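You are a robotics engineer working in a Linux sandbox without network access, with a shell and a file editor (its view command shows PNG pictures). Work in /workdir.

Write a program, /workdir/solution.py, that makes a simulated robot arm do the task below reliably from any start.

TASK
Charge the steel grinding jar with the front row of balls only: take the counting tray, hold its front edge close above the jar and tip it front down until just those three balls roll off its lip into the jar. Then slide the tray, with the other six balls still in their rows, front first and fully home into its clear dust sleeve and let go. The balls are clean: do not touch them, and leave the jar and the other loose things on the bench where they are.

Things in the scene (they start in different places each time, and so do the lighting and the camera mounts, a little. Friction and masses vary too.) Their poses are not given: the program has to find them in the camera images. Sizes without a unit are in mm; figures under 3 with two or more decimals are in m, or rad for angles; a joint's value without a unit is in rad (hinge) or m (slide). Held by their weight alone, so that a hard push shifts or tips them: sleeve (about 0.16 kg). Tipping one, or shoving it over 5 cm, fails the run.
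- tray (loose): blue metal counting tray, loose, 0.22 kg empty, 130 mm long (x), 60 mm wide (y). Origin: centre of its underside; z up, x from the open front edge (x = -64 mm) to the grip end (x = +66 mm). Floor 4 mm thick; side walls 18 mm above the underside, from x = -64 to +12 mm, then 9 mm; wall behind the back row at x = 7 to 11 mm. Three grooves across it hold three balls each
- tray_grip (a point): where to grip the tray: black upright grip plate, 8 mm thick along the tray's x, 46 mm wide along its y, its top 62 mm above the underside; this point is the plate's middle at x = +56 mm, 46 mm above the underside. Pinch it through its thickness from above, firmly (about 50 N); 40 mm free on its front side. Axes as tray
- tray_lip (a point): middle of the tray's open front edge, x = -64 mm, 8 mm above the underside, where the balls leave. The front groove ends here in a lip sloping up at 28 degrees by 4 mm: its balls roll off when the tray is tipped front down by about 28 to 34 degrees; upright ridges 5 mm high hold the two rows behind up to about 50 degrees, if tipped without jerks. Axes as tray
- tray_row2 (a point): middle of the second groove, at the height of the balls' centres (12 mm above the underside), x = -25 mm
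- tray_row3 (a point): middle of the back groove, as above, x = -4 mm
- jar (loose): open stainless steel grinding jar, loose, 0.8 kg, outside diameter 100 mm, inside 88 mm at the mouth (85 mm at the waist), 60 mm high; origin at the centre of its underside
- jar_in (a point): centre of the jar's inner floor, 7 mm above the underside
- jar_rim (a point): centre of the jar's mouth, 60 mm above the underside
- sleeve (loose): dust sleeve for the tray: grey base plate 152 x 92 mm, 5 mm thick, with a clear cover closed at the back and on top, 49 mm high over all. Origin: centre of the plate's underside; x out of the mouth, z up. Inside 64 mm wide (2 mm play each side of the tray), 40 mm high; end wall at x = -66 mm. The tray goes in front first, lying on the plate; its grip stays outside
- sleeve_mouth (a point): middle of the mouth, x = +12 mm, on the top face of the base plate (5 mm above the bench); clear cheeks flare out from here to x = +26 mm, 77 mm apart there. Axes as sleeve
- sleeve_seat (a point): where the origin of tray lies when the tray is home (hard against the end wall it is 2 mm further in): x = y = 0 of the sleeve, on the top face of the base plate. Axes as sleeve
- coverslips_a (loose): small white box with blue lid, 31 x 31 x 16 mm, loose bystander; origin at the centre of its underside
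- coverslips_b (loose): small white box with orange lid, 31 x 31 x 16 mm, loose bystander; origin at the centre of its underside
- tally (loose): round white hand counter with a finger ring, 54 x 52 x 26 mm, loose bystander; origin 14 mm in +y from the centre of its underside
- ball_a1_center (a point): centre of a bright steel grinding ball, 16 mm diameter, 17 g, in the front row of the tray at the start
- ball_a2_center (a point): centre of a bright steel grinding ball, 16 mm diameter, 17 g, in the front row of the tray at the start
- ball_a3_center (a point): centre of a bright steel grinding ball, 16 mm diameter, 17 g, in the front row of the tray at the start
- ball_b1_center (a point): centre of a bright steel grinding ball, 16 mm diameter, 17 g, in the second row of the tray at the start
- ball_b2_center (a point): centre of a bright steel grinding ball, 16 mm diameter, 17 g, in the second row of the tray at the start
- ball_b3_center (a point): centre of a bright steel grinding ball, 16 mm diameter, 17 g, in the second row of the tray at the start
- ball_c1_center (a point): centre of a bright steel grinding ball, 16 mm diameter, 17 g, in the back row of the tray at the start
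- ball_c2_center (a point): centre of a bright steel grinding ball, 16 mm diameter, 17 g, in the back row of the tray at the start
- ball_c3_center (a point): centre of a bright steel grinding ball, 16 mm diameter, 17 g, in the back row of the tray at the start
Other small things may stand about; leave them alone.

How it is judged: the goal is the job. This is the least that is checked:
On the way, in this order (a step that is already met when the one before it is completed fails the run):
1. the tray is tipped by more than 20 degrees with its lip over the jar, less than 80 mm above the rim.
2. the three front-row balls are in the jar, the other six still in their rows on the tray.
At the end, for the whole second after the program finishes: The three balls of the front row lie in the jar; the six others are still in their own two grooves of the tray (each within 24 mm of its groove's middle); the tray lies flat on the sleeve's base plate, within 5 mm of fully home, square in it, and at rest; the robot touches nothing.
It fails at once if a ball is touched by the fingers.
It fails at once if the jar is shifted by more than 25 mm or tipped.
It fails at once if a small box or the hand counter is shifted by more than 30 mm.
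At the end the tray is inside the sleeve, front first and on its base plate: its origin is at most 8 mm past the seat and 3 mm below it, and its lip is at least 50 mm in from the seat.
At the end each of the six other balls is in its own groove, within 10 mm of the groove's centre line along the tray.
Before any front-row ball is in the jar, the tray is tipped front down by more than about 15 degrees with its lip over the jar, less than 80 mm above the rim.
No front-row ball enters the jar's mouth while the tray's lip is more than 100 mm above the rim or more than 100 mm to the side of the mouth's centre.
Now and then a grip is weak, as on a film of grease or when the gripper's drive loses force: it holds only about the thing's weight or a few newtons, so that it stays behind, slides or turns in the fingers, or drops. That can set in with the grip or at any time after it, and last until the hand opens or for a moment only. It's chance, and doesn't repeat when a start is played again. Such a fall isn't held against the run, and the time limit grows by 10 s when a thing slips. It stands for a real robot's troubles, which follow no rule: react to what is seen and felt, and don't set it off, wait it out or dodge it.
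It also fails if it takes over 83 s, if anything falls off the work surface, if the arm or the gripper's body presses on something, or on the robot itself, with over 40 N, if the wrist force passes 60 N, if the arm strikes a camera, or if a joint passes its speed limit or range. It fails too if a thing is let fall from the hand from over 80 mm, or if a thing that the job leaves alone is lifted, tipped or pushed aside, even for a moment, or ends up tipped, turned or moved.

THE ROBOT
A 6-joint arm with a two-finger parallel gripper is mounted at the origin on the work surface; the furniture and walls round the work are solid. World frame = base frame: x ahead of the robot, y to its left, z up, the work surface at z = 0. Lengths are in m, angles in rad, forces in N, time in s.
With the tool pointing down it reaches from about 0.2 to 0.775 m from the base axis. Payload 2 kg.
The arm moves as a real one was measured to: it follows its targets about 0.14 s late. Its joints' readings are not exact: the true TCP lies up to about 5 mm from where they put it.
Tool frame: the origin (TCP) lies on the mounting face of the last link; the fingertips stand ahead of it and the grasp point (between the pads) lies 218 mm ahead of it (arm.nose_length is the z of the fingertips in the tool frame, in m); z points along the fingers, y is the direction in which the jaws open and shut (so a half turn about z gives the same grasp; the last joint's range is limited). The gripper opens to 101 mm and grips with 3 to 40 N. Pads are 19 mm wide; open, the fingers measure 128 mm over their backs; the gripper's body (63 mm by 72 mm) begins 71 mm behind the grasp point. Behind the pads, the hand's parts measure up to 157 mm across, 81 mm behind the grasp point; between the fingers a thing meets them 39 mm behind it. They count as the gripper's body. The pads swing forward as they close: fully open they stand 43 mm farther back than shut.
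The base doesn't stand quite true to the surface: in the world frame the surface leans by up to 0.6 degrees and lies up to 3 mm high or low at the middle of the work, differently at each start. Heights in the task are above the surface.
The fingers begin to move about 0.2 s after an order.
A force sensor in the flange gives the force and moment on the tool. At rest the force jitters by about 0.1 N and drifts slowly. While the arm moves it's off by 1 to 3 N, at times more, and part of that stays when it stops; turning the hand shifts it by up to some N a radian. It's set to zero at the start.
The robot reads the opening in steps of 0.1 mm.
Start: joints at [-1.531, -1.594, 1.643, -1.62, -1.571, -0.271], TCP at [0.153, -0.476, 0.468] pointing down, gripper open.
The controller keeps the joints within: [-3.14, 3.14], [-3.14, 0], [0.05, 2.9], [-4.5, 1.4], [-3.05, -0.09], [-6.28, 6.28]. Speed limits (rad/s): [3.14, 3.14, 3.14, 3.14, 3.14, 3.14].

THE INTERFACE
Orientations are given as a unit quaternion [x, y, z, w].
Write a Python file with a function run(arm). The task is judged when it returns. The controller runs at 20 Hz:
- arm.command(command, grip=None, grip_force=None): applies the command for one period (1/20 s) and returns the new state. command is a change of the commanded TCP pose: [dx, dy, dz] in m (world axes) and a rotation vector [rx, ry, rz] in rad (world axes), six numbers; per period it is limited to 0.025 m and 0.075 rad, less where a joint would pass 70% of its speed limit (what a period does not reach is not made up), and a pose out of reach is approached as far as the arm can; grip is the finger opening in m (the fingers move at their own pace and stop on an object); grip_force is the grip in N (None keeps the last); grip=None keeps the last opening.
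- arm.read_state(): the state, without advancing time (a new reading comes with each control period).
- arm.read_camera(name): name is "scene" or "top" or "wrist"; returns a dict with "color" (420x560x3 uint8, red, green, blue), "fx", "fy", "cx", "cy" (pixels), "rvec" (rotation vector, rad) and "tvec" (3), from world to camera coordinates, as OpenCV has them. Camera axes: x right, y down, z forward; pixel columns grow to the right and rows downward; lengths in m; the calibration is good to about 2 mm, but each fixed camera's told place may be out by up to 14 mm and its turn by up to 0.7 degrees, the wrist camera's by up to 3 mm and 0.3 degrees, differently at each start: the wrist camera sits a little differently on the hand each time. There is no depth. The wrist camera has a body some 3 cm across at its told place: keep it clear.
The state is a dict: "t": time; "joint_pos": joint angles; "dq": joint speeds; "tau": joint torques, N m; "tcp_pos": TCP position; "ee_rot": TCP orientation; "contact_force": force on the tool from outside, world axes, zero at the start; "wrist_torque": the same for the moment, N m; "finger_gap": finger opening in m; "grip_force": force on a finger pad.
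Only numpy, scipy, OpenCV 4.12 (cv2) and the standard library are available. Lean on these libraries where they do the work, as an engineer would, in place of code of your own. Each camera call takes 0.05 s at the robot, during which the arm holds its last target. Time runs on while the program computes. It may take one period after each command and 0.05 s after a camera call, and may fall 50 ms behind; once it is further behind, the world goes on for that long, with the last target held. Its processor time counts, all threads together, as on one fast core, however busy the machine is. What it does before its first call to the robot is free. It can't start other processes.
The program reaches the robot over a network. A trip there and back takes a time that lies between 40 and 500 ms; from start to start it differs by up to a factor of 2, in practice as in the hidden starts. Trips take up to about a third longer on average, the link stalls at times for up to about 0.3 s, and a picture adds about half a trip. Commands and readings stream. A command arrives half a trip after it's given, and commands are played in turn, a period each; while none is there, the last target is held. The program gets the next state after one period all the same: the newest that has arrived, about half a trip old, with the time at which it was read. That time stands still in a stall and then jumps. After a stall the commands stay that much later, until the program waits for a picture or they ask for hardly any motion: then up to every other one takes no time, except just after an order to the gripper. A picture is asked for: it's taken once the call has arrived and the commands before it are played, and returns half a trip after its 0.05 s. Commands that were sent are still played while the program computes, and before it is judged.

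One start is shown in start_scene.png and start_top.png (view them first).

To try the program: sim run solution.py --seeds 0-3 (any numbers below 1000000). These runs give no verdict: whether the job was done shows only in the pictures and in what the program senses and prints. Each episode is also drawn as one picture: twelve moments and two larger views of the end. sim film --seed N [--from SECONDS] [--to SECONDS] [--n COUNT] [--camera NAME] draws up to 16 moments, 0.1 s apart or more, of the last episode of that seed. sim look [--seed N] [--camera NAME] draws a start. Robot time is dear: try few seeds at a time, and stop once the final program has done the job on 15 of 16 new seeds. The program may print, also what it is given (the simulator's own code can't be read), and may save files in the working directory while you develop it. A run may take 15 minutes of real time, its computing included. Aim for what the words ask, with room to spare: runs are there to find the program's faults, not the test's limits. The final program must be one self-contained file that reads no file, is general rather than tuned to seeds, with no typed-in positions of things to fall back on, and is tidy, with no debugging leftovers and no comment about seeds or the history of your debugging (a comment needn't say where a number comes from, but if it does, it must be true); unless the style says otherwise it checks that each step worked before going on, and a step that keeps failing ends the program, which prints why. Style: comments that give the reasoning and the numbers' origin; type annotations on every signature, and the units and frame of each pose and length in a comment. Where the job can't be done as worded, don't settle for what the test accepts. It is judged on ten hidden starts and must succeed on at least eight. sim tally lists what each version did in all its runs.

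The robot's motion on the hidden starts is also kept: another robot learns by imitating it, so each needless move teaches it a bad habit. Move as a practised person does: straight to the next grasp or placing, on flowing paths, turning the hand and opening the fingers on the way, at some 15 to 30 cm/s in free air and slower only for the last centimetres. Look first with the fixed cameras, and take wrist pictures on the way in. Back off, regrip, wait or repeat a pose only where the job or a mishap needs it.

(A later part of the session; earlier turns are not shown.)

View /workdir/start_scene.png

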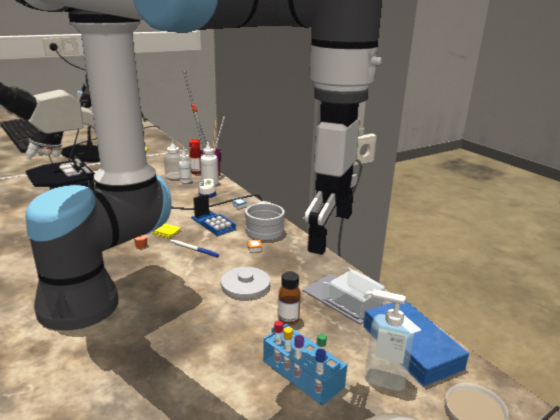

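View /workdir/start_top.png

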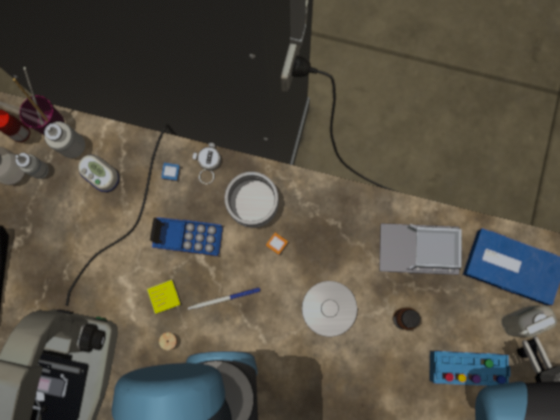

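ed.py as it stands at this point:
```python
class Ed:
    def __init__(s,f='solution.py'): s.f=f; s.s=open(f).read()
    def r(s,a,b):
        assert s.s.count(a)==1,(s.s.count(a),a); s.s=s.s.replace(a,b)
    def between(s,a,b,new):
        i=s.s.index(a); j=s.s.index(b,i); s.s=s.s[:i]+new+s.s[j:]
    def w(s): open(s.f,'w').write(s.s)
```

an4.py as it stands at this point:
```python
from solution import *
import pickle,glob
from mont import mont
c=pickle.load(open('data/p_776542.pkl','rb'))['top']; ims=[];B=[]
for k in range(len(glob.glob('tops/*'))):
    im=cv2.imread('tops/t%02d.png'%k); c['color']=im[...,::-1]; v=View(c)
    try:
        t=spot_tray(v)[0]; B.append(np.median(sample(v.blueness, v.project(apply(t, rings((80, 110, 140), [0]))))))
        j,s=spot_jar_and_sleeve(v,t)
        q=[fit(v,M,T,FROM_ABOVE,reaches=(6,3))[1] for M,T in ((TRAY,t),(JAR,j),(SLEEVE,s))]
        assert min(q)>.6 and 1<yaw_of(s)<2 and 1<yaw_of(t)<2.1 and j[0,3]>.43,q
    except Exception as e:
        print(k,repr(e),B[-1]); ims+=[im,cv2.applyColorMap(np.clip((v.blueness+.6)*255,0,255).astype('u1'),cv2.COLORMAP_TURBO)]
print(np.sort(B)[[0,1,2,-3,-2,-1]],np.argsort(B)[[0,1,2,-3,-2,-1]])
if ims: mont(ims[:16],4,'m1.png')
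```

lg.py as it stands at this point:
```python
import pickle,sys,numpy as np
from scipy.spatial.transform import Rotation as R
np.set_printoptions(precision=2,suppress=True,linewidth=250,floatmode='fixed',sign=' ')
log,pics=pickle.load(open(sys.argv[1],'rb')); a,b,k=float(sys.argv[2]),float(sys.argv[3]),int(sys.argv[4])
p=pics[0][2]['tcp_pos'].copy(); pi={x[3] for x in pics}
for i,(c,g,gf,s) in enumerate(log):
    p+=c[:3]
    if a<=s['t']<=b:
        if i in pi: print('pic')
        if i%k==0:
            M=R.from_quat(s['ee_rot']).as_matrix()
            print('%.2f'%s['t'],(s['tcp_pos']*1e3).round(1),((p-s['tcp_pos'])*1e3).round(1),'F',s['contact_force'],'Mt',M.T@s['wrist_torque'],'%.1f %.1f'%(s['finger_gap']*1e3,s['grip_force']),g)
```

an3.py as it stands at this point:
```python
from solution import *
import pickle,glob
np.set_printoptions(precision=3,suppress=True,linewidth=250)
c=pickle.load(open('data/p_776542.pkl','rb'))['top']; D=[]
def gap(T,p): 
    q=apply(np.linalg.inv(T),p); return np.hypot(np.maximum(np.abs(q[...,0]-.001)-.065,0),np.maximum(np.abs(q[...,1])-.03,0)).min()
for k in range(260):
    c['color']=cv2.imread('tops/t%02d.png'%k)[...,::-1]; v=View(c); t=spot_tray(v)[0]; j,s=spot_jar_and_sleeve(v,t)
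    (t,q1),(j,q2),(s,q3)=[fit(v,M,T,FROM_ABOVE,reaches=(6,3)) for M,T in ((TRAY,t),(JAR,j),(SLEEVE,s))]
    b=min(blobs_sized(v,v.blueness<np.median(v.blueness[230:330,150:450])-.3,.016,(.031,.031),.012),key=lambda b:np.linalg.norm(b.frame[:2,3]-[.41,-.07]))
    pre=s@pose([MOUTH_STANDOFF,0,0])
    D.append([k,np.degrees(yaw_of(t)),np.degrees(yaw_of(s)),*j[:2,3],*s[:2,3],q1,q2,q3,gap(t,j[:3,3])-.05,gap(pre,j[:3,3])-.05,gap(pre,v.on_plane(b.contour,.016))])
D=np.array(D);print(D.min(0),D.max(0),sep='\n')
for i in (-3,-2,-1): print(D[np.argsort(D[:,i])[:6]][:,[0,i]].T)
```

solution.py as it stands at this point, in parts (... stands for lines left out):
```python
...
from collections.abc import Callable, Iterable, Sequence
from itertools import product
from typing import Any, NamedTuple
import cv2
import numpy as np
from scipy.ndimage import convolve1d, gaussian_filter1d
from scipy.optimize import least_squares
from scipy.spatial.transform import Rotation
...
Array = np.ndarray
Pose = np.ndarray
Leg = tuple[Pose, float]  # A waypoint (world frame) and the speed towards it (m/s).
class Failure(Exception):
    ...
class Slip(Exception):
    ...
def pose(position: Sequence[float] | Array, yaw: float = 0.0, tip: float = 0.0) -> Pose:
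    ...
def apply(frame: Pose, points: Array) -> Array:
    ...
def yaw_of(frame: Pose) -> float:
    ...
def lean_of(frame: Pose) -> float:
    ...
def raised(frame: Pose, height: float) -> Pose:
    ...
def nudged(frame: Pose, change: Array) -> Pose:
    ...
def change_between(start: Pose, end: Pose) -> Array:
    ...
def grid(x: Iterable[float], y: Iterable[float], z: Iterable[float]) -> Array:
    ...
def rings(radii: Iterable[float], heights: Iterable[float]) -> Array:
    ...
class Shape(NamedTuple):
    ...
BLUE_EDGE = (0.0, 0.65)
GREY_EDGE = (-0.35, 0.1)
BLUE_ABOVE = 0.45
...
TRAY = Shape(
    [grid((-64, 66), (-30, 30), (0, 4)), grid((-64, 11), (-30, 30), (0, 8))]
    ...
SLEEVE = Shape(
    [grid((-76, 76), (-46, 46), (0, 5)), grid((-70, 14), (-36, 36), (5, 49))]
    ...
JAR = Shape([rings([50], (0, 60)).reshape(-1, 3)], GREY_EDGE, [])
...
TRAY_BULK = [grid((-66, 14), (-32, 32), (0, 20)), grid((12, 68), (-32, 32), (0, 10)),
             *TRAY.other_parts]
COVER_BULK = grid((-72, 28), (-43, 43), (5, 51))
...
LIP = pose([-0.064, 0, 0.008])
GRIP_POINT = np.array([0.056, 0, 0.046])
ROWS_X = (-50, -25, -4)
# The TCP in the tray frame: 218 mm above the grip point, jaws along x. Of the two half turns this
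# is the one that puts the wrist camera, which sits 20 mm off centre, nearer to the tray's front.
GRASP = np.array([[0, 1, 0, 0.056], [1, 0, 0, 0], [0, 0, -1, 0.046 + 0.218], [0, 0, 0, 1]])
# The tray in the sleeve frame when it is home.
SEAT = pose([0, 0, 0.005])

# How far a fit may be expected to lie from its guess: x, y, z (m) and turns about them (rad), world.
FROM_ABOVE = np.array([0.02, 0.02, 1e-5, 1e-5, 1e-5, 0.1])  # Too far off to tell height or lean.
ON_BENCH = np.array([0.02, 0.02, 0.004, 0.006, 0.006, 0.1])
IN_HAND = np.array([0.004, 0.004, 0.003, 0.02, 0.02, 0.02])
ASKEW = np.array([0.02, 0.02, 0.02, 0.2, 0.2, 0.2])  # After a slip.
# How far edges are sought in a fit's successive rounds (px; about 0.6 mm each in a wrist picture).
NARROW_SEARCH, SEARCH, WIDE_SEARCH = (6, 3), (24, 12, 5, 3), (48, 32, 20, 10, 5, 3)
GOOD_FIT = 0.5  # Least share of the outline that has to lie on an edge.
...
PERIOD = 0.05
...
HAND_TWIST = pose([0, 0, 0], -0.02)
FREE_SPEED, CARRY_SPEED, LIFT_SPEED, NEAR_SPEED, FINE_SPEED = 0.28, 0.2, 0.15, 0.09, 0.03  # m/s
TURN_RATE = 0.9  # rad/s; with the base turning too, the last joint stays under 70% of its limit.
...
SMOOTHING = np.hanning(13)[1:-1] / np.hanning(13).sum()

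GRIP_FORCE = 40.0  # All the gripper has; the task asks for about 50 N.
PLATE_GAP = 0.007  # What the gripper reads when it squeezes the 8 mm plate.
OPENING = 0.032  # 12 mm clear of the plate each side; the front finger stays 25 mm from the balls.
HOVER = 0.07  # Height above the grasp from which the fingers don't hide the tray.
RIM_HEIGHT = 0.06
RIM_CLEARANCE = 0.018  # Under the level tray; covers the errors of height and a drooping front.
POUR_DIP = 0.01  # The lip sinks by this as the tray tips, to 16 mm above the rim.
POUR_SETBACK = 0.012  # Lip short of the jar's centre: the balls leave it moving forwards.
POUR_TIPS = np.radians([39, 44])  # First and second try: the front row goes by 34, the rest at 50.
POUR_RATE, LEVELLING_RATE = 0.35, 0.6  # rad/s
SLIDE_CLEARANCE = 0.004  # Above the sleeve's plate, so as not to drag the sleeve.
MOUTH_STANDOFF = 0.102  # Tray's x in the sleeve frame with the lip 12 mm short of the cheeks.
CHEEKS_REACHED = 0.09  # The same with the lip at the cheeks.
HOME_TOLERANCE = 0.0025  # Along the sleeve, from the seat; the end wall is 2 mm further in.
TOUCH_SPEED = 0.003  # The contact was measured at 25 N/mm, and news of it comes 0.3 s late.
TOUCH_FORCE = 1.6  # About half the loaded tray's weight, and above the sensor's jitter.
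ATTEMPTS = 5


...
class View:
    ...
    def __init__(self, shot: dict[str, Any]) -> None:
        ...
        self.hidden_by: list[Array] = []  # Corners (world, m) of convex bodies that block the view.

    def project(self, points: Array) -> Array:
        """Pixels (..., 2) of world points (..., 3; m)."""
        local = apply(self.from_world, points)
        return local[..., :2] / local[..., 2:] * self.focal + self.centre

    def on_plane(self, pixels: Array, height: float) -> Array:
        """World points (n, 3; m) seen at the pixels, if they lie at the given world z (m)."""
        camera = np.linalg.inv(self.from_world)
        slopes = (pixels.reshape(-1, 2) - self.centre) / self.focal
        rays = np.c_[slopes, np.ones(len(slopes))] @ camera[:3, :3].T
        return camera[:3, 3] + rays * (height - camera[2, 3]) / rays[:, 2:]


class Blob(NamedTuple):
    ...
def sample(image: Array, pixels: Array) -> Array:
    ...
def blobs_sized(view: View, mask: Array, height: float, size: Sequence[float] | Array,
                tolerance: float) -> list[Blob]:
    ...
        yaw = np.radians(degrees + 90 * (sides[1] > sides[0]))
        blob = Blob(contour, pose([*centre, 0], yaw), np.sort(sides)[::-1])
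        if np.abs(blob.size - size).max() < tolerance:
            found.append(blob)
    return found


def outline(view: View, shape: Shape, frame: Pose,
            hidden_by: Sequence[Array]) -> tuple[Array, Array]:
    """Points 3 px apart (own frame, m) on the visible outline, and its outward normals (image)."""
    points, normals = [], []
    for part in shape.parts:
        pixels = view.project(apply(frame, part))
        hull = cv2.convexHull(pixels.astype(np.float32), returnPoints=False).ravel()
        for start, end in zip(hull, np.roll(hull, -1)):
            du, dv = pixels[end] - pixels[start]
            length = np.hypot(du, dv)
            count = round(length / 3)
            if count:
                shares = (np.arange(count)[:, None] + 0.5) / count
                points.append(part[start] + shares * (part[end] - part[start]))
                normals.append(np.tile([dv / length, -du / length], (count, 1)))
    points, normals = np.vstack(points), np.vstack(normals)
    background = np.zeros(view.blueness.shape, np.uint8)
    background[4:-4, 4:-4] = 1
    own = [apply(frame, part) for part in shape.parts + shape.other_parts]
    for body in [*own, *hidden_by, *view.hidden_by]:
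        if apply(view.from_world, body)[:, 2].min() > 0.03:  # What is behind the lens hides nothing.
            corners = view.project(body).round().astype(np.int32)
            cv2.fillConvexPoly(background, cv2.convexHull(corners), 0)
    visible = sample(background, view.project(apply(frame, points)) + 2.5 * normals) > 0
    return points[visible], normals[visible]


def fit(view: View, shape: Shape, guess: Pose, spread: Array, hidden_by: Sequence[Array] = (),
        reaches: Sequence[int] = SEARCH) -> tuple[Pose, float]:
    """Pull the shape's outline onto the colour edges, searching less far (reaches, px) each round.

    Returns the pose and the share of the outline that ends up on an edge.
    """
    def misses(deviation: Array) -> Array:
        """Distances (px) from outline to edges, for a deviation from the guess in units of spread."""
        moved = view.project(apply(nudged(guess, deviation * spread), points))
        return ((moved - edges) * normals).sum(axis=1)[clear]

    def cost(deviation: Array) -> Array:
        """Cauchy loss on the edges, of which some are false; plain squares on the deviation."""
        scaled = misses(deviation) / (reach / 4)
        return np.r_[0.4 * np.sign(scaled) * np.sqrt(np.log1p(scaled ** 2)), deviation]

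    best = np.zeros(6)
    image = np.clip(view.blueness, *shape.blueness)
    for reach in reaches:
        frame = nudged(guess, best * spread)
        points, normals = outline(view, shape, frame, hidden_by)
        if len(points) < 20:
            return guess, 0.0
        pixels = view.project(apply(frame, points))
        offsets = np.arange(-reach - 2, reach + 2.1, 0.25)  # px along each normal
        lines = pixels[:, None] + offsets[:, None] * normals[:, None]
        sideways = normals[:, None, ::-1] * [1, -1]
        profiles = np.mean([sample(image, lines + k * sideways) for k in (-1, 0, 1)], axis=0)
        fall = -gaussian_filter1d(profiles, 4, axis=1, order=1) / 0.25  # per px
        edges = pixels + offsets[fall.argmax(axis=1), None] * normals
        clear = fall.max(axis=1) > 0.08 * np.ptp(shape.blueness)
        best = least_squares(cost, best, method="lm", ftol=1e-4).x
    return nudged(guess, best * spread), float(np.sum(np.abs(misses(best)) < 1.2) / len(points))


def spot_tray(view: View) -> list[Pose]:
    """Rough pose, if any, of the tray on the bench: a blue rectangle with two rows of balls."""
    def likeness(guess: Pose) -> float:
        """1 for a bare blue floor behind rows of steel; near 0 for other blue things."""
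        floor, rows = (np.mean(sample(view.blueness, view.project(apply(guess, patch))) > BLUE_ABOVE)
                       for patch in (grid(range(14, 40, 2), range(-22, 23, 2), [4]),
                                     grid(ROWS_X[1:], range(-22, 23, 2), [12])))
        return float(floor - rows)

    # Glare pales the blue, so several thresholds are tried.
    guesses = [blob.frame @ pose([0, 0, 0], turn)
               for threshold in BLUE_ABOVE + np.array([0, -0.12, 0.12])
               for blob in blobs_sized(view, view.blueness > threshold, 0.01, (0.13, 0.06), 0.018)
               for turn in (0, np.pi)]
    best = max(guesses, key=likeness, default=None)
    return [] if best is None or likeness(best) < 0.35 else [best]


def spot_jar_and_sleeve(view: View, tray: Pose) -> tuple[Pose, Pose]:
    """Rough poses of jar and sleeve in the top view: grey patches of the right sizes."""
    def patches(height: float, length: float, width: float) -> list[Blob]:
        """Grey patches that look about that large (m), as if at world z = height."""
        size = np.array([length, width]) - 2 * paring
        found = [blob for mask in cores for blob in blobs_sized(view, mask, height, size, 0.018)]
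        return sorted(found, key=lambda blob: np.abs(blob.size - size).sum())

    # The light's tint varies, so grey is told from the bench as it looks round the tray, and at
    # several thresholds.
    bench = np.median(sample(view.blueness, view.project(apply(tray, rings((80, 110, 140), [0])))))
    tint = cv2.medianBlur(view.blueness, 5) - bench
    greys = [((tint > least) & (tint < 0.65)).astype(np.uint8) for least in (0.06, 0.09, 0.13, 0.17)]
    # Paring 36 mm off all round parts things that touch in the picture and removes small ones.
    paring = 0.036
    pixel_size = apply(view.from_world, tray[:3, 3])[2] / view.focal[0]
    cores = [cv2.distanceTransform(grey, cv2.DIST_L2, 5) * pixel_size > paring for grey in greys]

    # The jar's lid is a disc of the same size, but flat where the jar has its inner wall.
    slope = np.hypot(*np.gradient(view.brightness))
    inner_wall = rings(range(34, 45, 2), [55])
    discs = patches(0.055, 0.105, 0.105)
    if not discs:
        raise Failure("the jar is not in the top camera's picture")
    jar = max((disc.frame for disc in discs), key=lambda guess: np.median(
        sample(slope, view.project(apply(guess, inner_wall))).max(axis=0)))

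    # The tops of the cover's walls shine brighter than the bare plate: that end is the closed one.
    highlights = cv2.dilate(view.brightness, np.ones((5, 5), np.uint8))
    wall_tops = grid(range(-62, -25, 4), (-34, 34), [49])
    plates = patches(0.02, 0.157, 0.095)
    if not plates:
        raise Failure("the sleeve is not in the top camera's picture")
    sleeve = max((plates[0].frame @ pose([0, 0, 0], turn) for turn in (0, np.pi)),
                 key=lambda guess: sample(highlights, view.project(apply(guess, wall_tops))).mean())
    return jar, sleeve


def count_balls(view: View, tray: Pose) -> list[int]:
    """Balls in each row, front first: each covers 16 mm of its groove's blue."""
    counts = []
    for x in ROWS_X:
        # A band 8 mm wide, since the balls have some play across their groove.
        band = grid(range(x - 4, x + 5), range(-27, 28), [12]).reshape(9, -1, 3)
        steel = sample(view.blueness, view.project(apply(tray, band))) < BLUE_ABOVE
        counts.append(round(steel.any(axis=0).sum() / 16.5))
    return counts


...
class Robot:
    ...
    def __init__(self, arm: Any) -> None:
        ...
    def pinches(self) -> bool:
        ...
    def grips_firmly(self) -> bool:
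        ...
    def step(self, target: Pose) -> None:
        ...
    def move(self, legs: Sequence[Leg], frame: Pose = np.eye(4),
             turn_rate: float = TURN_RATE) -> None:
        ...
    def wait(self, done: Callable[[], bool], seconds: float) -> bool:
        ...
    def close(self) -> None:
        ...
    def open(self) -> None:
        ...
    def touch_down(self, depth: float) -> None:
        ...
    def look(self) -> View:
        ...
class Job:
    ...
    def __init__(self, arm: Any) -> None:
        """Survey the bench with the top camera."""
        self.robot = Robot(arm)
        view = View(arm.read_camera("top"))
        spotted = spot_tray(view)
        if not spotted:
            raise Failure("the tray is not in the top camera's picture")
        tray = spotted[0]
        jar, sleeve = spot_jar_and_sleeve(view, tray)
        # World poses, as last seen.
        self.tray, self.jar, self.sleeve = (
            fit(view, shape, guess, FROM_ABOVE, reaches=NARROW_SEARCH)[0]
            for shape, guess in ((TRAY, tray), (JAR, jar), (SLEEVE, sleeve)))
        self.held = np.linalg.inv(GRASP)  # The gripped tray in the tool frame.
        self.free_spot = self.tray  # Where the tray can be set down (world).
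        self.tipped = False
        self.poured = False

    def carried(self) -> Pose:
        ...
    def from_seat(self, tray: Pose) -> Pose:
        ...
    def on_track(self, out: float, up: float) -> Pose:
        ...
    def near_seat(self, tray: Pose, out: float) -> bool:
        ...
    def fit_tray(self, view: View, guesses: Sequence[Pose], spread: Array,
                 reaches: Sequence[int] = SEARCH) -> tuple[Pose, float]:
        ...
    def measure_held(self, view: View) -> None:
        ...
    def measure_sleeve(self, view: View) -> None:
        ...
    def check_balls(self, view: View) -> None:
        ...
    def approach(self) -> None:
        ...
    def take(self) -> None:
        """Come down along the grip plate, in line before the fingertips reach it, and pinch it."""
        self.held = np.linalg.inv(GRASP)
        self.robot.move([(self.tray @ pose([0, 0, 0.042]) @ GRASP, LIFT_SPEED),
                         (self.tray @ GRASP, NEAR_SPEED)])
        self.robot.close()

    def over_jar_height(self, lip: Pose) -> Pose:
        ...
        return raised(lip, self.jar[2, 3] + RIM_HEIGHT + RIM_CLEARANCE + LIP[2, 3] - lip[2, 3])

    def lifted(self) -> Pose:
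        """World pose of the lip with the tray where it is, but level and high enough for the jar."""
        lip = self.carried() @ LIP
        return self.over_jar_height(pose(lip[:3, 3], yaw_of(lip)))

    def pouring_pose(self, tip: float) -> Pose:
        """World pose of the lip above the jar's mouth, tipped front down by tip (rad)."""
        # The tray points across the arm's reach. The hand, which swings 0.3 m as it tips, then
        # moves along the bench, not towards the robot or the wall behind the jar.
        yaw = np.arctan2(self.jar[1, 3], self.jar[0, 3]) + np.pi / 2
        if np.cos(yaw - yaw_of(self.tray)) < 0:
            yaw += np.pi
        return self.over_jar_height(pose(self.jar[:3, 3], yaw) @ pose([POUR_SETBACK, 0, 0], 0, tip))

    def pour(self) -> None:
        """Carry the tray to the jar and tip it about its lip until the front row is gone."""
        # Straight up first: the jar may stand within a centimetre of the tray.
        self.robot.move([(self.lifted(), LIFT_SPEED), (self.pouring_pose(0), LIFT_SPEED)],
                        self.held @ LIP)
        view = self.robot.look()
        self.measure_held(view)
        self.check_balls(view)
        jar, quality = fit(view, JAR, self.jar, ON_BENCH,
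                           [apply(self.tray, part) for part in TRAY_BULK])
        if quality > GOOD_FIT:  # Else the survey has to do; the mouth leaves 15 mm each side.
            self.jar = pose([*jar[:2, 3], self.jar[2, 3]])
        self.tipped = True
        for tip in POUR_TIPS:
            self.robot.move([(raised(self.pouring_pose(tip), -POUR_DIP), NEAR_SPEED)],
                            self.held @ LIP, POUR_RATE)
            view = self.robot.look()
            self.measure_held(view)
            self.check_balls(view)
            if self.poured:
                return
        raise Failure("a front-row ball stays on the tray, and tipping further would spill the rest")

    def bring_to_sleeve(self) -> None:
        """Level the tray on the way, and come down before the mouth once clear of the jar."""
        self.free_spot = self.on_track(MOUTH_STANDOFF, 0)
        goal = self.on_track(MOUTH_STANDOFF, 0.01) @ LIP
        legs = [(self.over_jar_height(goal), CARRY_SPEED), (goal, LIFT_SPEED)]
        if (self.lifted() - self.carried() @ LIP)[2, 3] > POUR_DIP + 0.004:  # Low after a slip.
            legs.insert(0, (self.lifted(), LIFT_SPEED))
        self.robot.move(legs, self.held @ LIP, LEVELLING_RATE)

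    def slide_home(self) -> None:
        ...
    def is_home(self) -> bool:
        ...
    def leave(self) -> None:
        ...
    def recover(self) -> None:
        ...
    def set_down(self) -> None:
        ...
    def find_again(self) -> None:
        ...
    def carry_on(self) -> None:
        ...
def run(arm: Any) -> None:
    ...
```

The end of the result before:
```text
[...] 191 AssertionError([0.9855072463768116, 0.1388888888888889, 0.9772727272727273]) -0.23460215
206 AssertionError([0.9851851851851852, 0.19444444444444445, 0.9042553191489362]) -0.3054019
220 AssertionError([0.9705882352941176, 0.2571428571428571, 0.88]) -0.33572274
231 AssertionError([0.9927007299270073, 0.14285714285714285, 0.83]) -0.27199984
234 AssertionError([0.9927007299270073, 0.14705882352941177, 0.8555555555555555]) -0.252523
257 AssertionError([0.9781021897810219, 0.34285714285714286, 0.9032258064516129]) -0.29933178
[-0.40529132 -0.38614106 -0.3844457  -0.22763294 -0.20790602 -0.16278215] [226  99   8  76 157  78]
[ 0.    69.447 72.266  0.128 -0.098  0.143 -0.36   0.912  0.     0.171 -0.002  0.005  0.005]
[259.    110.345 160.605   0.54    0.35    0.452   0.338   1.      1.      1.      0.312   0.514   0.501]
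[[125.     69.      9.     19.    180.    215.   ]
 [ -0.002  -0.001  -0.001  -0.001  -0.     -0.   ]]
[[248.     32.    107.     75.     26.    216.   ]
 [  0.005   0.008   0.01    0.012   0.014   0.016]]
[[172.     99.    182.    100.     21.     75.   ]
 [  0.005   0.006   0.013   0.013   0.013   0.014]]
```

```bash
cd /workdir; python3 - <<'E'
from ed import Ed
e=Ed()
e.r('''def spot_jar_and_sleeve(view: View, tray: Pose) -> tuple[Pose, Pose]:
    """Rough poses of jar and sleeve in the top view: grey patches of the right sizes."""''','''def spot_jar_and_sleeve(view: View, tray: Pose) -> tuple[list[Pose], list[Pose]]:
    """Guesses, best first, at jar and sleeve in the top view: grey patches of the right sizes."""''')
e.between("    discs = patches(","def count_balls",'''    jars = [disc.frame for disc in patches(0.055, 0.105, 0.105)]
    jars.sort(key=lambda guess: -np.median(view.read(slope, guess, inner_wall).max(axis=0)))

    # The tops of the cover's walls shine brighter than the bare plate: that end is the closed one.
    highlights = cv2.dilate(view.brightness, np.ones((5, 5), np.uint8))
    wall_tops = grid(range(-62, -25, 4), (-34, 34), [49])
    sleeves = [max(both_ways(plate), key=lambda guess: view.read(highlights, guess, wall_tops).mean())
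               for plate in patches(0.02, 0.157, 0.095)]
    return jars, sleeves


def confirm(view: View, shape: Shape, guesses: Sequence[Pose], name: str) -> Pose:
    """The fitted pose for the first guess in the top view that has the shape's outline."""
    for guess in guesses:
        found, quality = fit(view, shape, guess, FROM_ABOVE, reaches=NARROW_SEARCH)
        if quality > GOOD_FIT:
            return found
    raise Failure(f"the {name} is not in the top camera's picture")


''')
e.r('''    def on_plane(''','''    def read(self, image: Array, frame: Pose, points: Array) -> Array:
        """Values of an image made from this picture at points (m) given in the frame."""
        return sample(image, self.project(apply(frame, points)))

    def on_plane(''')
e.r('''def outline(''','''def both_ways(blob: Blob) -> list[Pose]:
    """The two poses that a rectangle leaves open."""
    return [blob.frame, blob.frame @ pose([0, 0, 0], np.pi)]


def outline(''')
e.r("sample(view.blueness, view.project(apply(guess, patch)))","view.read(view.blueness, guess, patch)")
e.r("sample(view.blueness, view.project(apply(tray, band)))","view.read(view.blueness, tray, band)")
e.r("sample(view.blueness, view.project(apply(tray, rings((80, 110, 140), [0]))))","view.read(view.blueness, tray, rings((80, 110, 140), [0]))")
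e.r('''[blob.frame @ pose([0, 0, 0], turn)
               for threshold''','''[guess for threshold''')
e.r("               for turn in (0, np.pi)]\n    best","               for guess in both_ways(blob)]\n    best")
e.between("        spotted = spot_tray(view)\n        if not","        self.held = np",'''        # World poses, as last seen.
        self.tray = confirm(view, TRAY, spot_tray(view), "tray")
        jars, sleeves = spot_jar_and_sleeve(view, self.tray)
        self.jar = confirm(view, JAR, jars, "jar")
        self.sleeve = confirm(view, SLEEVE, sleeves, "sleeve")
''')
e.r("FROM_ABOVE = np.array([0.02, 0.02, 1e-5, 1e-5, 1e-5, 0.1])","FROM_ABOVE = np.array([0.02, 0.02, 1e-5, 1e-5, 1e-5, 0.1])")
e.r("MOUTH_STANDOFF = 0.102  # Tray's x in the sleeve frame with the lip 12 mm short","MOUTH_STANDOFF = 0.097  # Tray's x in the sleeve frame with the lip 7 mm short")
e.r("CHEEKS_REACHED = 0.09  # The same with the lip at the cheeks.","CHEEKS_REACHED = 0.084  # The same with the lip between the cheeks, 8 mm short of the mouth.")
e.r("POUR_DIP = ","JAR_BERTH = 0.015  # Kept between tray and jar while the tray rises or sinks past the rim.\nPOUR_DIP = ")
e.r('''    def pouring_pose(''','''    def beside_jar(self, lip: Pose) -> Pose:
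        """The lip's pose (world) moved aside, if need be, so that the tray is well off the jar."""
        tray = lip @ np.linalg.inv(LIP)
        centre = apply(np.linalg.inv(tray), self.jar[:3, 3])[:2]
        away = np.clip(centre, (-0.064, -0.03), (0.066, 0.03)) - centre  # To the tray's nearest point.
        distance = np.linalg.norm(away)
        if distance < 0.04:  # Above the jar already.
            return lip
        return lip @ pose([*(away / distance * max(0.05 + JAR_BERTH - distance, 0)), 0])

    def pouring_pose(''')
e.r('''        # Straight up first: the jar may stand within a centimetre of the tray.
        self.robot.move([(self.lifted(), LIFT_SPEED), (self.pouring_pose(0), LIFT_SPEED)],
                        self.held @ LIP)''','''        # Up before across: the jar may stand right against the tray.
        self.robot.move([(self.beside_jar(self.lifted()), LIFT_SPEED),
                         (self.pouring_pose(0), LIFT_SPEED)], self.held @ LIP)''')
e.r("[(self.over_jar_height(goal), CARRY_SPEED)","[(self.beside_jar(self.over_jar_height(goal)), CARRY_SPEED)")
e.r("legs.insert(0, (self.lifted(), LIFT_SPEED))","legs.insert(0, (self.beside_jar(self.lifted()), LIFT_SPEED))")
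e.r("np.abs(misses(best)) < 1.2","np.abs(misses(best)) < 1.5")
e.w()
E
sed -i "s/j,s=spot_jar_and_sleeve(v,t)/j,s=spot_jar_and_sleeve(v,t); j=confirm(v,JAR,j,'j'); s=confirm(v,SLEEVE,s,'s')/" an3.py an4.py; python3 an4.py; python3 an3.py
```

```text
[-0.40529132 -0.38614106 -0.3844457  -0.22763294 -0.20790602 -0.16278215] [226  99   8  76 157  78]
[ 0.    69.447 72.273  0.458 -0.099  0.355 -0.36   0.937  0.841  0.746 -0.001  0.009  0.01 ]
[259.    110.345  96.192   0.54    0.024   0.452  -0.263   1.      1.      1.      0.105   0.144   0.097]
[[125.     69.      9.     19.    180.    215.   ]
 [ -0.001  -0.001  -0.001  -0.     -0.     -0.   ]]
[[248.     32.    107.     75.     26.    216.   ]
 [  0.009   0.012   0.015   0.016   0.019   0.021]]
[[172.     99.    182.    100.     21.     75.   ]
 [  0.01    0.01    0.018   0.018   0.018   0.019]]
```

```bash
cd /workdir; cat solution.py rec.py > dev.py; sim run dev.py --seeds 71,78,125,248,172
```

```text
seed 71: ran (23.66 s, 0.14 s of it while the program computed)
  peaks (forces smoothed over 0.04 s; joint_speed as a share of its limit): {'wrist_N': 7.23, 'joint_speed': 0.52}
  printed:
     3.7 approach [414.5  70.6  -7. ] [95.3 -0.   0. ] [1.0, 1.0, 0.87, 0.96]
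    Recovering: the grip gave way.
     7.9 recover [414.4  71.   -6.9] [95.5 -0.   0. ] held [ 0.3 -0.4 -8.1] [-0.1  0.8  0.8] [1.0, 0.99, 0.97, [3, 3, 3]]
     14.5 pour [ 0.9 -0.4 -1.2] [ 0.  -0.3  0.2] gap 7.0 F 35 [0.94, [3, 3, 3], 1.0, 0.96, [0, 3, 3]]
     17.0 measure_sleeve [ 401.8 -323.1   -6. ] [92.9 -0.   0. ] rel [96.3  1.7  9.9] [-0.4 -0.1  0.1] [1.0, 0.93]
     19.3 measure_sleeve [ 401.8 -322.4   -5.4] [93.  -0.2 -0. ] rel [0.1 0.4 3. ] [-0.   0.1  0.1] [[0, 3, 3], 1.0, 1.0]
     20.6 slide_home let go at [-0.6  0.2 -0.2] [-0.   0.1  0.1] []
     22.2 measure_sleeve [ 401.6 -322.8   -5.7] [92.9 -0.2  0. ] rel [0.1 0.4 0.1] [0.  0.2 0. ] [1.0, 1.0]
    Done: the front row is poured and the tray is home in its sleeve.
    data/r_446923_20701.pkl
seed 78: ran (19.92 s)
  peaks (forces smoothed over 0.04 s; joint_speed as a share of its limit): {'wrist_N': 7.81, 'joint_speed': 0.48}
  printed:
     3.9 approach [425.3 102.7  -2.8] [103.4   0.    0. ] [1.0, 1.0, 0.73, 0.94]
     10.4 pour [ 2.7 -0.4  0.3] [-0.2  0.5  0.9] gap 7.0 F 35 [0.99, [3, 3, 3], 0.99, 0.98, [0, 3, 3]]
     13.0 measure_sleeve [ 403.3 -309.6   -5.3] [86.2 -0.  -0. ] rel [95.5  0.3 14.2] [ 0.3 -0.4  0.1] [1.0, 0.79]
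     15.3 measure_sleeve [ 403.5 -308.6   -5.8] [86.3 -0.4  0.1] rel [-0.1  0.4  4.2] [-0.   0.3 -0.1] [[0, 3, 3], 1.0, 0.91]
     16.9 slide_home let go at [-0.8  0.2  0.3] [-0.   0.4 -0.1] []
     18.5 measure_sleeve [ 403.2 -309.4   -5.9] [86.3 -0.5  0.1] rel [0.  0.3 0.4] [ 0.   0.5 -0.1] [1.0, 0.98]
    Done: the front row is poured and the tray is home in its sleeve.
    data/r_504456_20695.pkl
seed 125: ran (19.4 s, 0.05 s of it while the program computed)
  peaks (forces smoothed over 0.04 s; joint_speed as a share of its limit): {'wrist_N': 5.78, 'joint_speed': 0.53}
  printed:
     3.6 approach [449.6  67.8  -2.9] [76.8 -0.   0. ] [1.0, 0.95, 0.91, 0.97]
     9.9 pour [ 1.8 -0.2 -1.5] [-0.5  0.5  0.2] gap 7.0 F 35 [0.95, [3, 3, 3], 1.0, 0.98, [0, 3, 3]]
     12.5 measure_sleeve [ 386.3 -315.8   -5.6] [94.8 -0.   0. ] rel [91.7 -0.7 13.7] [ 0.4 -0.2  0.1] [1.0, 0.94]
     14.6 measure_sleeve [ 386.7 -315.2   -5.5] [94.9 -0.3 -0.1] rel [0.1 0.8 3.5] [-0.2  0.1  0.1] [[0, 3, 3], 1.0, 1.0]
     16.4 slide_home let go at [-0.5  0.6 -0.9] [-0.2  0.2  0. ] []
     18.0 measure_sleeve [ 386.5 -316.    -5.8] [95.  -0.4 -0.1] rel [ 0.1  0.6 -0.6] [-0.2  0.3  0. ] [1.0, 1.0]
    Done: the front row is poured and the tray is home in its sleeve.
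    data/r_450026_20693.pkl
seed 248: ran (28.31 s, 0.22 s of it while the program computed)
  peaks (forces smoothed over 0.04 s; joint_speed as a share of its limit): {'wrist_N': 8.24, 'joint_speed': 0.49}
  printed:
     3.8 approach [434.7  87.   -1.1] [100.5  -0.    0. ] [0.99, 1.0, 0.84, 0.9]
    Recovering: the grip gave way.
     8.1 recover [433.6  88.1  -1.4] [100.5   0.   -0. ] held [0. 0. 0.] [0. 0. 0.] [0.98, 0.94, [3, 3, 3]]
    Recovering: the grip gave way.
     12.6 recover [433.6  89.6  -1.6] [100.4   0.    0. ] held [ 1.7 -0.6 -4.6] [-0.2  0.8  0.9] [1.0, 0.98, 0.99, [3, 3, 3]]
     19.4 pour [ 1.7 -0.2 -0.7] [-0.1  0.1  1. ] gap 7.0 F 35 [0.95, [3, 3, 3], 0.99, 0.97, [0, 3, 3]]
     21.7 measure_sleeve [ 394.2 -309.9   -3.8] [84.6 -0.  -0. ] rel [96.2 -1.6 13.8] [ 0.5 -0.1  0.1] [1.0, 0.89]
     24.0 measure_sleeve [ 394.5 -309.1   -3.7] [84.8 -0.3  0.2] rel [-0.1  0.7  3.6] [-0.2  0.2 -0.2] [[0, 3, 3], 1.0, 1.0]
     25.3 slide_home let go at [-0.7  0.5  0.5] [-0.2  0.2 -0.2] []
     26.9 measure_sleeve [ 394.1 -309.5   -3.2] [84.8 -0.5  0.2] rel [-0.   0.5 -0. ] [-0.4  0.3 -0.3] [1.0, 1.0]
    Done: the front row is poured and the tray is home in its sleeve.
    data/r_491439_20723.pkl
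seed 172: ran (20.02 s)
  peaks (forces smoothed over 0.04 s; joint_speed as a share of its limit): {'wrist_N': 7.07, 'joint_speed': 0.53}
  printed:
     3.9 approach [409.  100.3  -6.4] [82.1 -0.   0. ] [1.0, 0.95, 0.89, 0.99]
     10.9 pour [-0.  -0.3 -1.6] [-0.2  0.4  0.7] gap 7.0 F 35 [0.95, [3, 3, 3], 0.99, 0.99, [0, 3, 3]]
     13.3 measure_sleeve [ 397.6 -302.9   -5.8] [79.4 -0.   0. ] rel [92.9 -3.6 10. ] [ 0.6 -0.3  0.1] [1.0, 0.94]
     15.6 measure_sleeve [ 397.8 -302.3   -5.9] [79.4 -0.1  0. ] rel [0.  0.3 3.8] [0. 0. 0.] [[0, 3, 3], 1.0, 1.0]
     17.0 slide_home let go at [-0.6  0.   0.4] [ 0.   0.1 -0. ] []
     18.6 measure_sleeve [ 397.1 -303.    -6.1] [79.5 -0.1  0.1] rel [-0.1  0.3  0.6] [-0.   0.1 -0.1] [1.0, 1.0]
    Done: the front row is poured and the tray is home in its sleeve.
    data/r_464174_20721.pkl
seed 71 drawn, picture: /workdir/pics/film_27_71.png
seed 78 drawn, picture: /workdir/pics/film_27_78.png
seed 125 drawn, picture: /workdir/pics/film_27_125.png
seed 172 drawn, picture: /workdir/pics/film_27_172.png
seed 248 drawn, picture: /workdir/pics/film_27_248.png
5 run
```

```bash
cd /workdir; python3 lg.py data/r_446923_20701.pkl 5.3 7 1; echo; python3 lg.py data/r_491439_20723.pkl 5.4 6.8 1; echo; python3 lg.py data/r_491439_20723.pkl 9.9 11.6 1
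```

```text
5.32 [ 409.50  126.30  257.10] [ 0.00 -0.00 -0.10] F [-4.88 -1.08  0.81] Mt [ 0.04  0.28 -0.19] 32.1 0.0 0.0
5.36 [ 409.50  126.30  257.10] [ 0.00 -0.00 -0.00] F [-4.68 -1.30  0.70] Mt [ 0.04  0.28 -0.20] 30.0 0.0 0.0
5.42 [ 409.50  126.30  257.00] [ 0.00 -0.00 -0.00] F [-4.87 -1.22  0.50] Mt [ 0.04  0.28 -0.20] 22.7 0.0 0.0
5.46 [ 409.50  126.30  257.00] [ 0.00  0.00 -0.00] F [-4.88 -1.09  0.28] Mt [ 0.05  0.28 -0.20] 17.4 0.0 0.0
5.51 [ 409.50  126.30  257.00] [ 0.00 -0.00 -0.00] F [-4.87 -1.56  0.79] Mt [ 0.04  0.29 -0.19] 11.1 0.0 0.0
5.57 [ 409.60  126.30  257.30] [-0.10  0.00 -0.20] F [-6.71 -1.33  6.89] Mt [ 0.22  1.05 -0.10] 7.0 34.7 0.0
5.62 [ 409.60  126.30  257.30] [-0.10  0.00 -0.20] F [-5.91 -1.54  5.95] Mt [ 0.28  0.78 -0.10] 7.0 34.4 0.0
5.67 [ 409.60  126.30  257.20] [-0.00  0.00  0.20] F [-6.26 -1.63  5.71] Mt [ 0.28  0.75 -0.11] 7.0 34.4 0.0
5.71 [ 409.60  126.30  257.30] [-0.10  0.00  1.30] F [-6.17 -1.49  6.05] Mt [ 0.27  0.76 -0.11] 7.0 34.4 0.0
5.77 [ 409.60  126.30  257.20] [-0.00  0.00  3.30] F [-6.01 -1.67  0.71] Mt [ 0.20  0.45 -0.14] 7.4 21.2 0.0
5.81 [ 409.50  126.30  257.10] [-0.00  0.00  6.50] F [-5.47 -1.36  1.52] Mt [ 0.30  0.34 -0.16] 7.5 13.8 0.0
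5.86 [ 409.50  126.30  257.10] [-0.00  0.00  8.80] F [-4.91 -1.59  0.44] Mt [ 0.33  0.29 -0.17] 7.7 12.7 0.0
5.92 [ 409.50  126.30  257.30] [  0.00   0.10  10.20] F [-5.06 -2.21 -0.69] Mt [ 0.53  0.33 -0.17] 7.7 12.5 0.0
5.97 [ 409.50  126.30  258.00] [  0.00   0.10  10.30] F [-4.83 -2.50 -1.16] Mt [ 0.45  0.27 -0.19] 7.7 12.5 0.0
pic
6.31 [ 409.50  126.30  267.80] [ 0.00 -0.00  0.50] F [-4.93 -1.27 -0.95] Mt [ 0.16  0.27 -0.19] 7.5 10.7 0.032
6.36 [ 409.50  126.30  268.00] [ 0.00 -0.00  0.30] F [-4.88 -1.59 -1.25] Mt [ 0.16  0.28 -0.22] 7.5 10.7 0.032
6.42 [ 409.50  126.30  268.10] [ 0.00 -0.00  0.10] F [-4.86 -1.23 -1.07] Mt [ 0.17  0.25 -0.20] 7.5 10.7 0.032
6.47 [ 409.50  126.30  268.20] [ 0.00  0.00  0.10] F [-4.93 -1.63 -1.64] Mt [ 0.17  0.23 -0.21] 7.5 10.6 0.032
6.51 [ 409.50  126.30  268.20] [ 0.00  0.00  0.10] F [-4.64 -1.49 -1.43] Mt [ 0.19  0.23 -0.22] 7.5 10.6 0.032
6.57 [ 409.50  126.30  268.20] [ 0.00  0.00  0.10] F [-4.93 -1.15 -1.56] Mt [ 0.18  0.21 -0.22] 7.5 10.6 0.032
6.62 [ 409.50  126.30  268.20] [ 0.00  0.00  0.10] F [-4.94 -1.10 -1.74] Mt [ 0.20  0.22 -0.22] 7.5 10.6 0.032
6.66 [ 409.50  126.30  268.20] [ 0.00  0.00  0.10] F [-5.60 -1.57 -0.50] Mt [ 0.10  0.32 -0.21] 10.5 0.0 0.032
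6.72 [ 409.50  126.30  268.30] [ 0.00  0.00  0.00] F [-4.97 -1.94 -0.48] Mt [ 0.10  0.30 -0.22] 17.8 0.0 0.032
6.77 [ 409.50  126.30  268.30] [ 0.00  0.00  0.10] F [-5.08 -1.51 -0.63] Mt [ 0.11  0.31 -0.21] 24.1 0.0 0.032
6.81 [ 409.50  126.30  268.30] [-0.00  0.00  0.50] F [-5.24 -1.69 -0.56] Mt [ 0.12  0.30 -0.22] 29.5 0.0 0.032
6.86 [ 409.50  126.30  268.30] [ 0.00 -0.00  1.50] F [-5.34 -1.68 -0.57] Mt [ 0.11  0.30 -0.21] 31.9 0.0 0.032
6.92 [ 409.50  126.30  268.30] [ 0.00 -0.00  3.50] F [-5.14 -1.36 -0.86] Mt [ 0.11  0.30 -0.21] 31.9 0.0 0.032
6.97 [ 409.50  126.30  268.30] [ 0.00 -0.00  6.60] F [-5.28 -1.45 -0.73] Mt [ 0.11  0.30 -0.22] 32.1 0.0 0.032

5.41 [ 424.60  142.10  262.90] [ 0.00  0.00 -0.00] F [ 1.02  4.71  0.20] Mt [ 0.08  0.05  0.22] 30.0 0.0 0.0
5.47 [ 424.60  142.10  262.90] [ 0.00 -0.00 -0.00] F [ 1.38  4.62  0.05] Mt [ 0.07  0.06  0.20] 22.7 0.0 0.0
5.52 [ 424.60  142.10  262.90] [ 0.00  0.00 -0.00] F [ 1.39  4.36  0.22] Mt [ 0.05  0.04  0.22] 16.4 0.0 0.0
5.57 [ 424.60  142.10  262.90] [-0.00  0.00 -0.00] F [ 2.07  1.27  2.15] Mt [ 0.83 -0.02  0.22] 10.1 0.4 0.0
5.62 [ 424.70  142.00  263.20] [-0.10  0.00 -0.30] F [-0.72  4.16  6.52] Mt [ 0.27  0.65  0.29] 7.0 34.4 0.0
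5.67 [ 424.70  142.00  263.10] [-0.10  0.00 -0.20] F [ 0.06  3.88  5.25] Mt [ 0.34  0.46  0.28] 7.0 34.1 0.0
5.72 [ 424.70  142.00  263.10] [-0.10  0.00  0.20] F [-0.01  4.05  5.35] Mt [ 0.34  0.45  0.27] 7.0 34.2 0.0
5.77 [ 424.70  142.00  263.10] [-0.10  0.00  1.20] F [-0.02  3.90  5.43] Mt [ 0.32  0.46  0.27] 7.0 34.2 0.0
5.82 [ 424.70  142.00  263.10] [-0.10  0.00  3.20] F [ 0.75  4.29  3.42] Mt [ 0.33  0.12  0.28] 7.0 34.1 0.0
5.87 [ 424.70  142.00  263.10] [-0.10  0.00  6.30] F [ 0.86  4.19  3.44] Mt [ 0.33  0.06  0.27] 7.0 34.1 0.0
5.92 [ 424.70  142.00  263.10] [-0.10  0.00 10.70] F [ 1.45  4.54  0.80] Mt [ 0.27 -0.09  0.24] 7.0 33.7 0.0
5.96 [ 424.60  142.00  263.20] [-0.00  0.00 16.20] F [ 1.29  4.83 -2.31] Mt [ 0.15 -0.00  0.21] 7.0 33.2 0.0
6.02 [ 424.60  142.10  263.80] [  0.00   0.00  22.10] F [ 1.10  4.88 -3.19] Mt [ 0.03  0.00  0.21] 7.0 33.1 0.0
6.06 [ 424.50  142.10  264.70] [  0.10   0.00  28.20] F [ 0.77  5.14 -3.27] Mt [-0.15  0.04  0.20] 7.0 32.2 0.0
6.12 [ 424.50  142.10  267.20] [ 0.10 -0.00 33.20] F [ 0.74  5.00 -2.48] Mt [-0.16  0.07  0.22] 7.0 30.5 0.0
6.17 [ 424.50  142.10  270.50] [ 0.10 -0.00 37.30] F [ 1.46  4.49 -2.50] Mt [-0.01  0.05  0.19] 7.0 25.5 0.0
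6.22 [ 424.60  142.10  274.80] [ 0.20 -0.30 40.20] F [ 0.90  4.85 -3.10] Mt [ 0.06  0.01  0.22] 6.7 26.9 0.0
6.27 [ 424.60  142.10  280.20] [ 0.70 -1.00 41.60] F [ 0.79  4.72 -2.53] Mt [ 0.05  0.03  0.19] 6.4 27.0 0.0
6.32 [ 424.70  142.10  286.40] [ 1.70 -2.40 41.30] F [ 0.85  4.50 -2.79] Mt [ 0.10  0.02  0.20] 6.0 27.1 0.0
6.37 [ 424.70  142.10  293.10] [ 3.40 -4.80 39.40] F [ 0.82  4.03 -1.74] Mt [ 0.07  0.05  0.21] 5.3 27.1 0.0
6.42 [ 424.80  142.00  300.20] [ 4.60 -6.50 35.90] F [ 1.21  4.35 -0.38] Mt [ 0.08  0.01  0.19] 0.5 0.0 0.0
6.47 [ 425.00  141.80  307.40] [ 5.30 -7.50 31.10] F [ 0.42  5.87 -0.83] Mt [ 0.09  0.03  0.22] 0.0 0.0 0.0
6.52 [ 425.30  141.40  314.30] [ 5.40 -7.60 25.40] F [ 0.28  4.95  0.43] Mt [ 0.05  0.06  0.20] -0.0 0.0 0.0
6.56 [ 425.80  140.60  319.70] [ 4.90 -6.90 20.10] F [ 0.62  5.34  0.59] Mt [ 0.05  0.07  0.21] -0.0 0.0 0.032
6.62 [ 427.10  139.00  326.40] [ 3.70 -5.20 13.40] F [ 0.86  4.64  1.02] Mt [ 0.09  0.04  0.22] -0.0 0.0 0.032
6.67 [ 428.20  137.40  331.10] [ 2.50 -3.70  8.70] F [ 1.94  4.37  0.71] Mt [ 0.10  0.03  0.20] -0.0 0.0 0.032
6.72 [ 429.20  136.00  334.60] [ 1.50 -2.30  5.20] F [ 1.66  4.48  0.31] Mt [ 0.12  0.00  0.20] -0.0 0.0 0.032
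6.77 [ 429.90  135.00  337.00] [ 0.80 -1.20  2.80] F [ 1.14  3.82  0.88] Mt [ 0.11  0.03  0.18] -0.0 0.0 0.032

9.91 [ 423.30  143.30  263.00] [ 0.00  0.00 -0.40] F [ 0.41  4.54  0.69] Mt [ 0.05  0.05  0.19] 32.1 0.0 0.0
9.96 [ 423.30  143.30  262.80] [ 0.00  0.00 -0.20] F [ 0.81  5.10  0.59] Mt [ 0.05  0.05  0.19] 32.1 0.0 0.0
10.01 [ 423.30  143.30  262.70] [ 0.00  0.00 -0.10] F [ 0.91  4.87  0.99] Mt [ 0.05  0.05  0.20] 32.1 0.0 0.0
10.06 [ 423.30  143.30  262.70] [ 0.00 -0.00 -0.00] F [ 0.75  4.43  0.50] Mt [ 0.07  0.03  0.19] 27.9 0.0 0.0
10.11 [ 423.30  143.30  262.60] [ 0.00 -0.00 -0.00] F [ 0.79  4.62  0.19] Mt [ 0.07  0.04  0.21] 21.6 0.0 0.0
10.16 [ 423.30  143.30  262.60] [ 0.00 -0.00 -0.00] F [ 0.95  4.88  0.78] Mt [ 0.07  0.05  0.19] 15.3 0.0 0.0
10.21 [ 423.30  143.30  262.60] [-0.00  0.00 -0.00] F [ 1.42 -0.02  2.38] Mt [ 1.16  0.05  0.21] 9.0 0.9 0.0
10.26 [ 423.40  143.30  262.90] [-0.10  0.00 -0.30] F [-0.33  3.61  4.29] Mt [ 0.27  0.47  0.28] 7.0 34.3 0.0
10.31 [ 423.40  143.30  262.90] [-0.10  0.00 -0.20] F [-0.14  3.92  5.09] Mt [ 0.27  0.44  0.26] 7.0 34.3 0.0
10.36 [ 423.40  143.20  262.90] [-0.10  0.00  0.20] F [-0.33  3.76  5.00] Mt [ 0.27  0.41  0.26] 7.0 34.3 0.0
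10.41 [ 423.40  143.20  262.90] [-0.10  0.00  1.20] F [ 0.66  3.98  3.20] Mt [ 0.23  0.10  0.25] 7.0 34.1 0.0
10.46 [ 423.40  143.30  262.70] [-0.00  0.00  3.30] F [ 1.56  4.03 -0.59] Mt [ 0.20 -0.11  0.21] 7.7 10.2 0.0
10.50 [ 423.30  143.30  262.70] [-0.00  0.00  4.90] F [ 1.12  4.10  0.10] Mt [ 0.21 -0.07  0.21] 7.8 5.2 0.0
10.55 [ 423.30  143.30  262.70] [-0.00  0.00  5.80] F [ 1.00  4.08 -0.77] Mt [ 0.23 -0.08  0.22] 7.8 4.5 0.0
10.61 [ 423.30  143.30  263.00] [ 0.00  0.00  6.10] F [ 1.04  3.99 -0.72] Mt [ 0.22  0.02  0.22] 7.8 4.4 0.0
pic
11.00 [ 423.30  143.20  268.90] [-0.00  0.00  0.20] F [ 1.46  3.86 -0.52] Mt [ 0.22  0.03  0.22] 7.8 3.8 0.032
11.04 [ 423.30  143.20  268.90] [-0.00  0.00  0.10] F [ 1.37  3.90 -0.49] Mt [ 0.23 -0.01  0.21] 7.8 3.8 0.032
11.10 [ 423.30  143.20  269.00] [-0.00  0.00  0.00] F [ 1.50  3.89 -0.74] Mt [ 0.24 -0.02  0.20] 7.8 3.8 0.032
11.15 [ 423.30  143.20  269.00] [-0.00  0.00  0.00] F [ 1.66  3.80 -0.70] Mt [ 0.23 -0.05  0.20] 7.8 4.4 0.032
11.20 [ 423.30  143.20  269.00] [-0.00  0.00  0.00] F [ 1.50  4.00 -0.40] Mt [ 0.21 -0.06  0.21] 7.8 4.4 0.032
11.24 [ 423.30  143.20  269.00] [-0.00  0.00  0.00] F [ 1.51  3.83 -0.93] Mt [ 0.22 -0.07  0.20] 7.8 4.4 0.032
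11.30 [ 423.30  143.20  269.00] [-0.00  0.00  0.00] F [ 1.92  3.83 -0.91] Mt [ 0.21 -0.08  0.20] 7.8 4.4 0.032
11.35 [ 423.30  143.30  269.00] [-0.00  0.00  0.00] F [ 1.24  4.20 -0.08] Mt [ 0.08  0.04  0.19] 12.9 0.0 0.032
11.40 [ 423.30  143.30  269.00] [-0.00  0.00  0.00] F [ 1.19  4.34  0.31] Mt [ 0.09  0.04  0.19] 19.2 0.0 0.032
11.45 [ 423.30  143.30  269.00] [ 0.00 -0.00  0.10] F [ 1.32  4.29  0.23] Mt [ 0.07  0.04  0.19] 25.5 0.0 0.032
11.50 [ 423.30  143.30  269.00] [ 0.00 -0.00  0.50] F [ 0.91  4.31  0.02] Mt [ 0.06  0.05  0.19] 31.4 0.0 0.032
11.55 [ 423.30  143.30  269.00] [ 0.00 -0.00  1.50] F [ 1.23  4.32 -0.11] Mt [ 0.08  0.04  0.20] 31.9 0.0 0.032
11.60 [ 423.30  143.30  269.00] [ 0.00  0.00  3.50] F [ 1.01  4.18  0.05] Mt [ 0.08  0.04  0.20] 32.1 0.0 0.032
```

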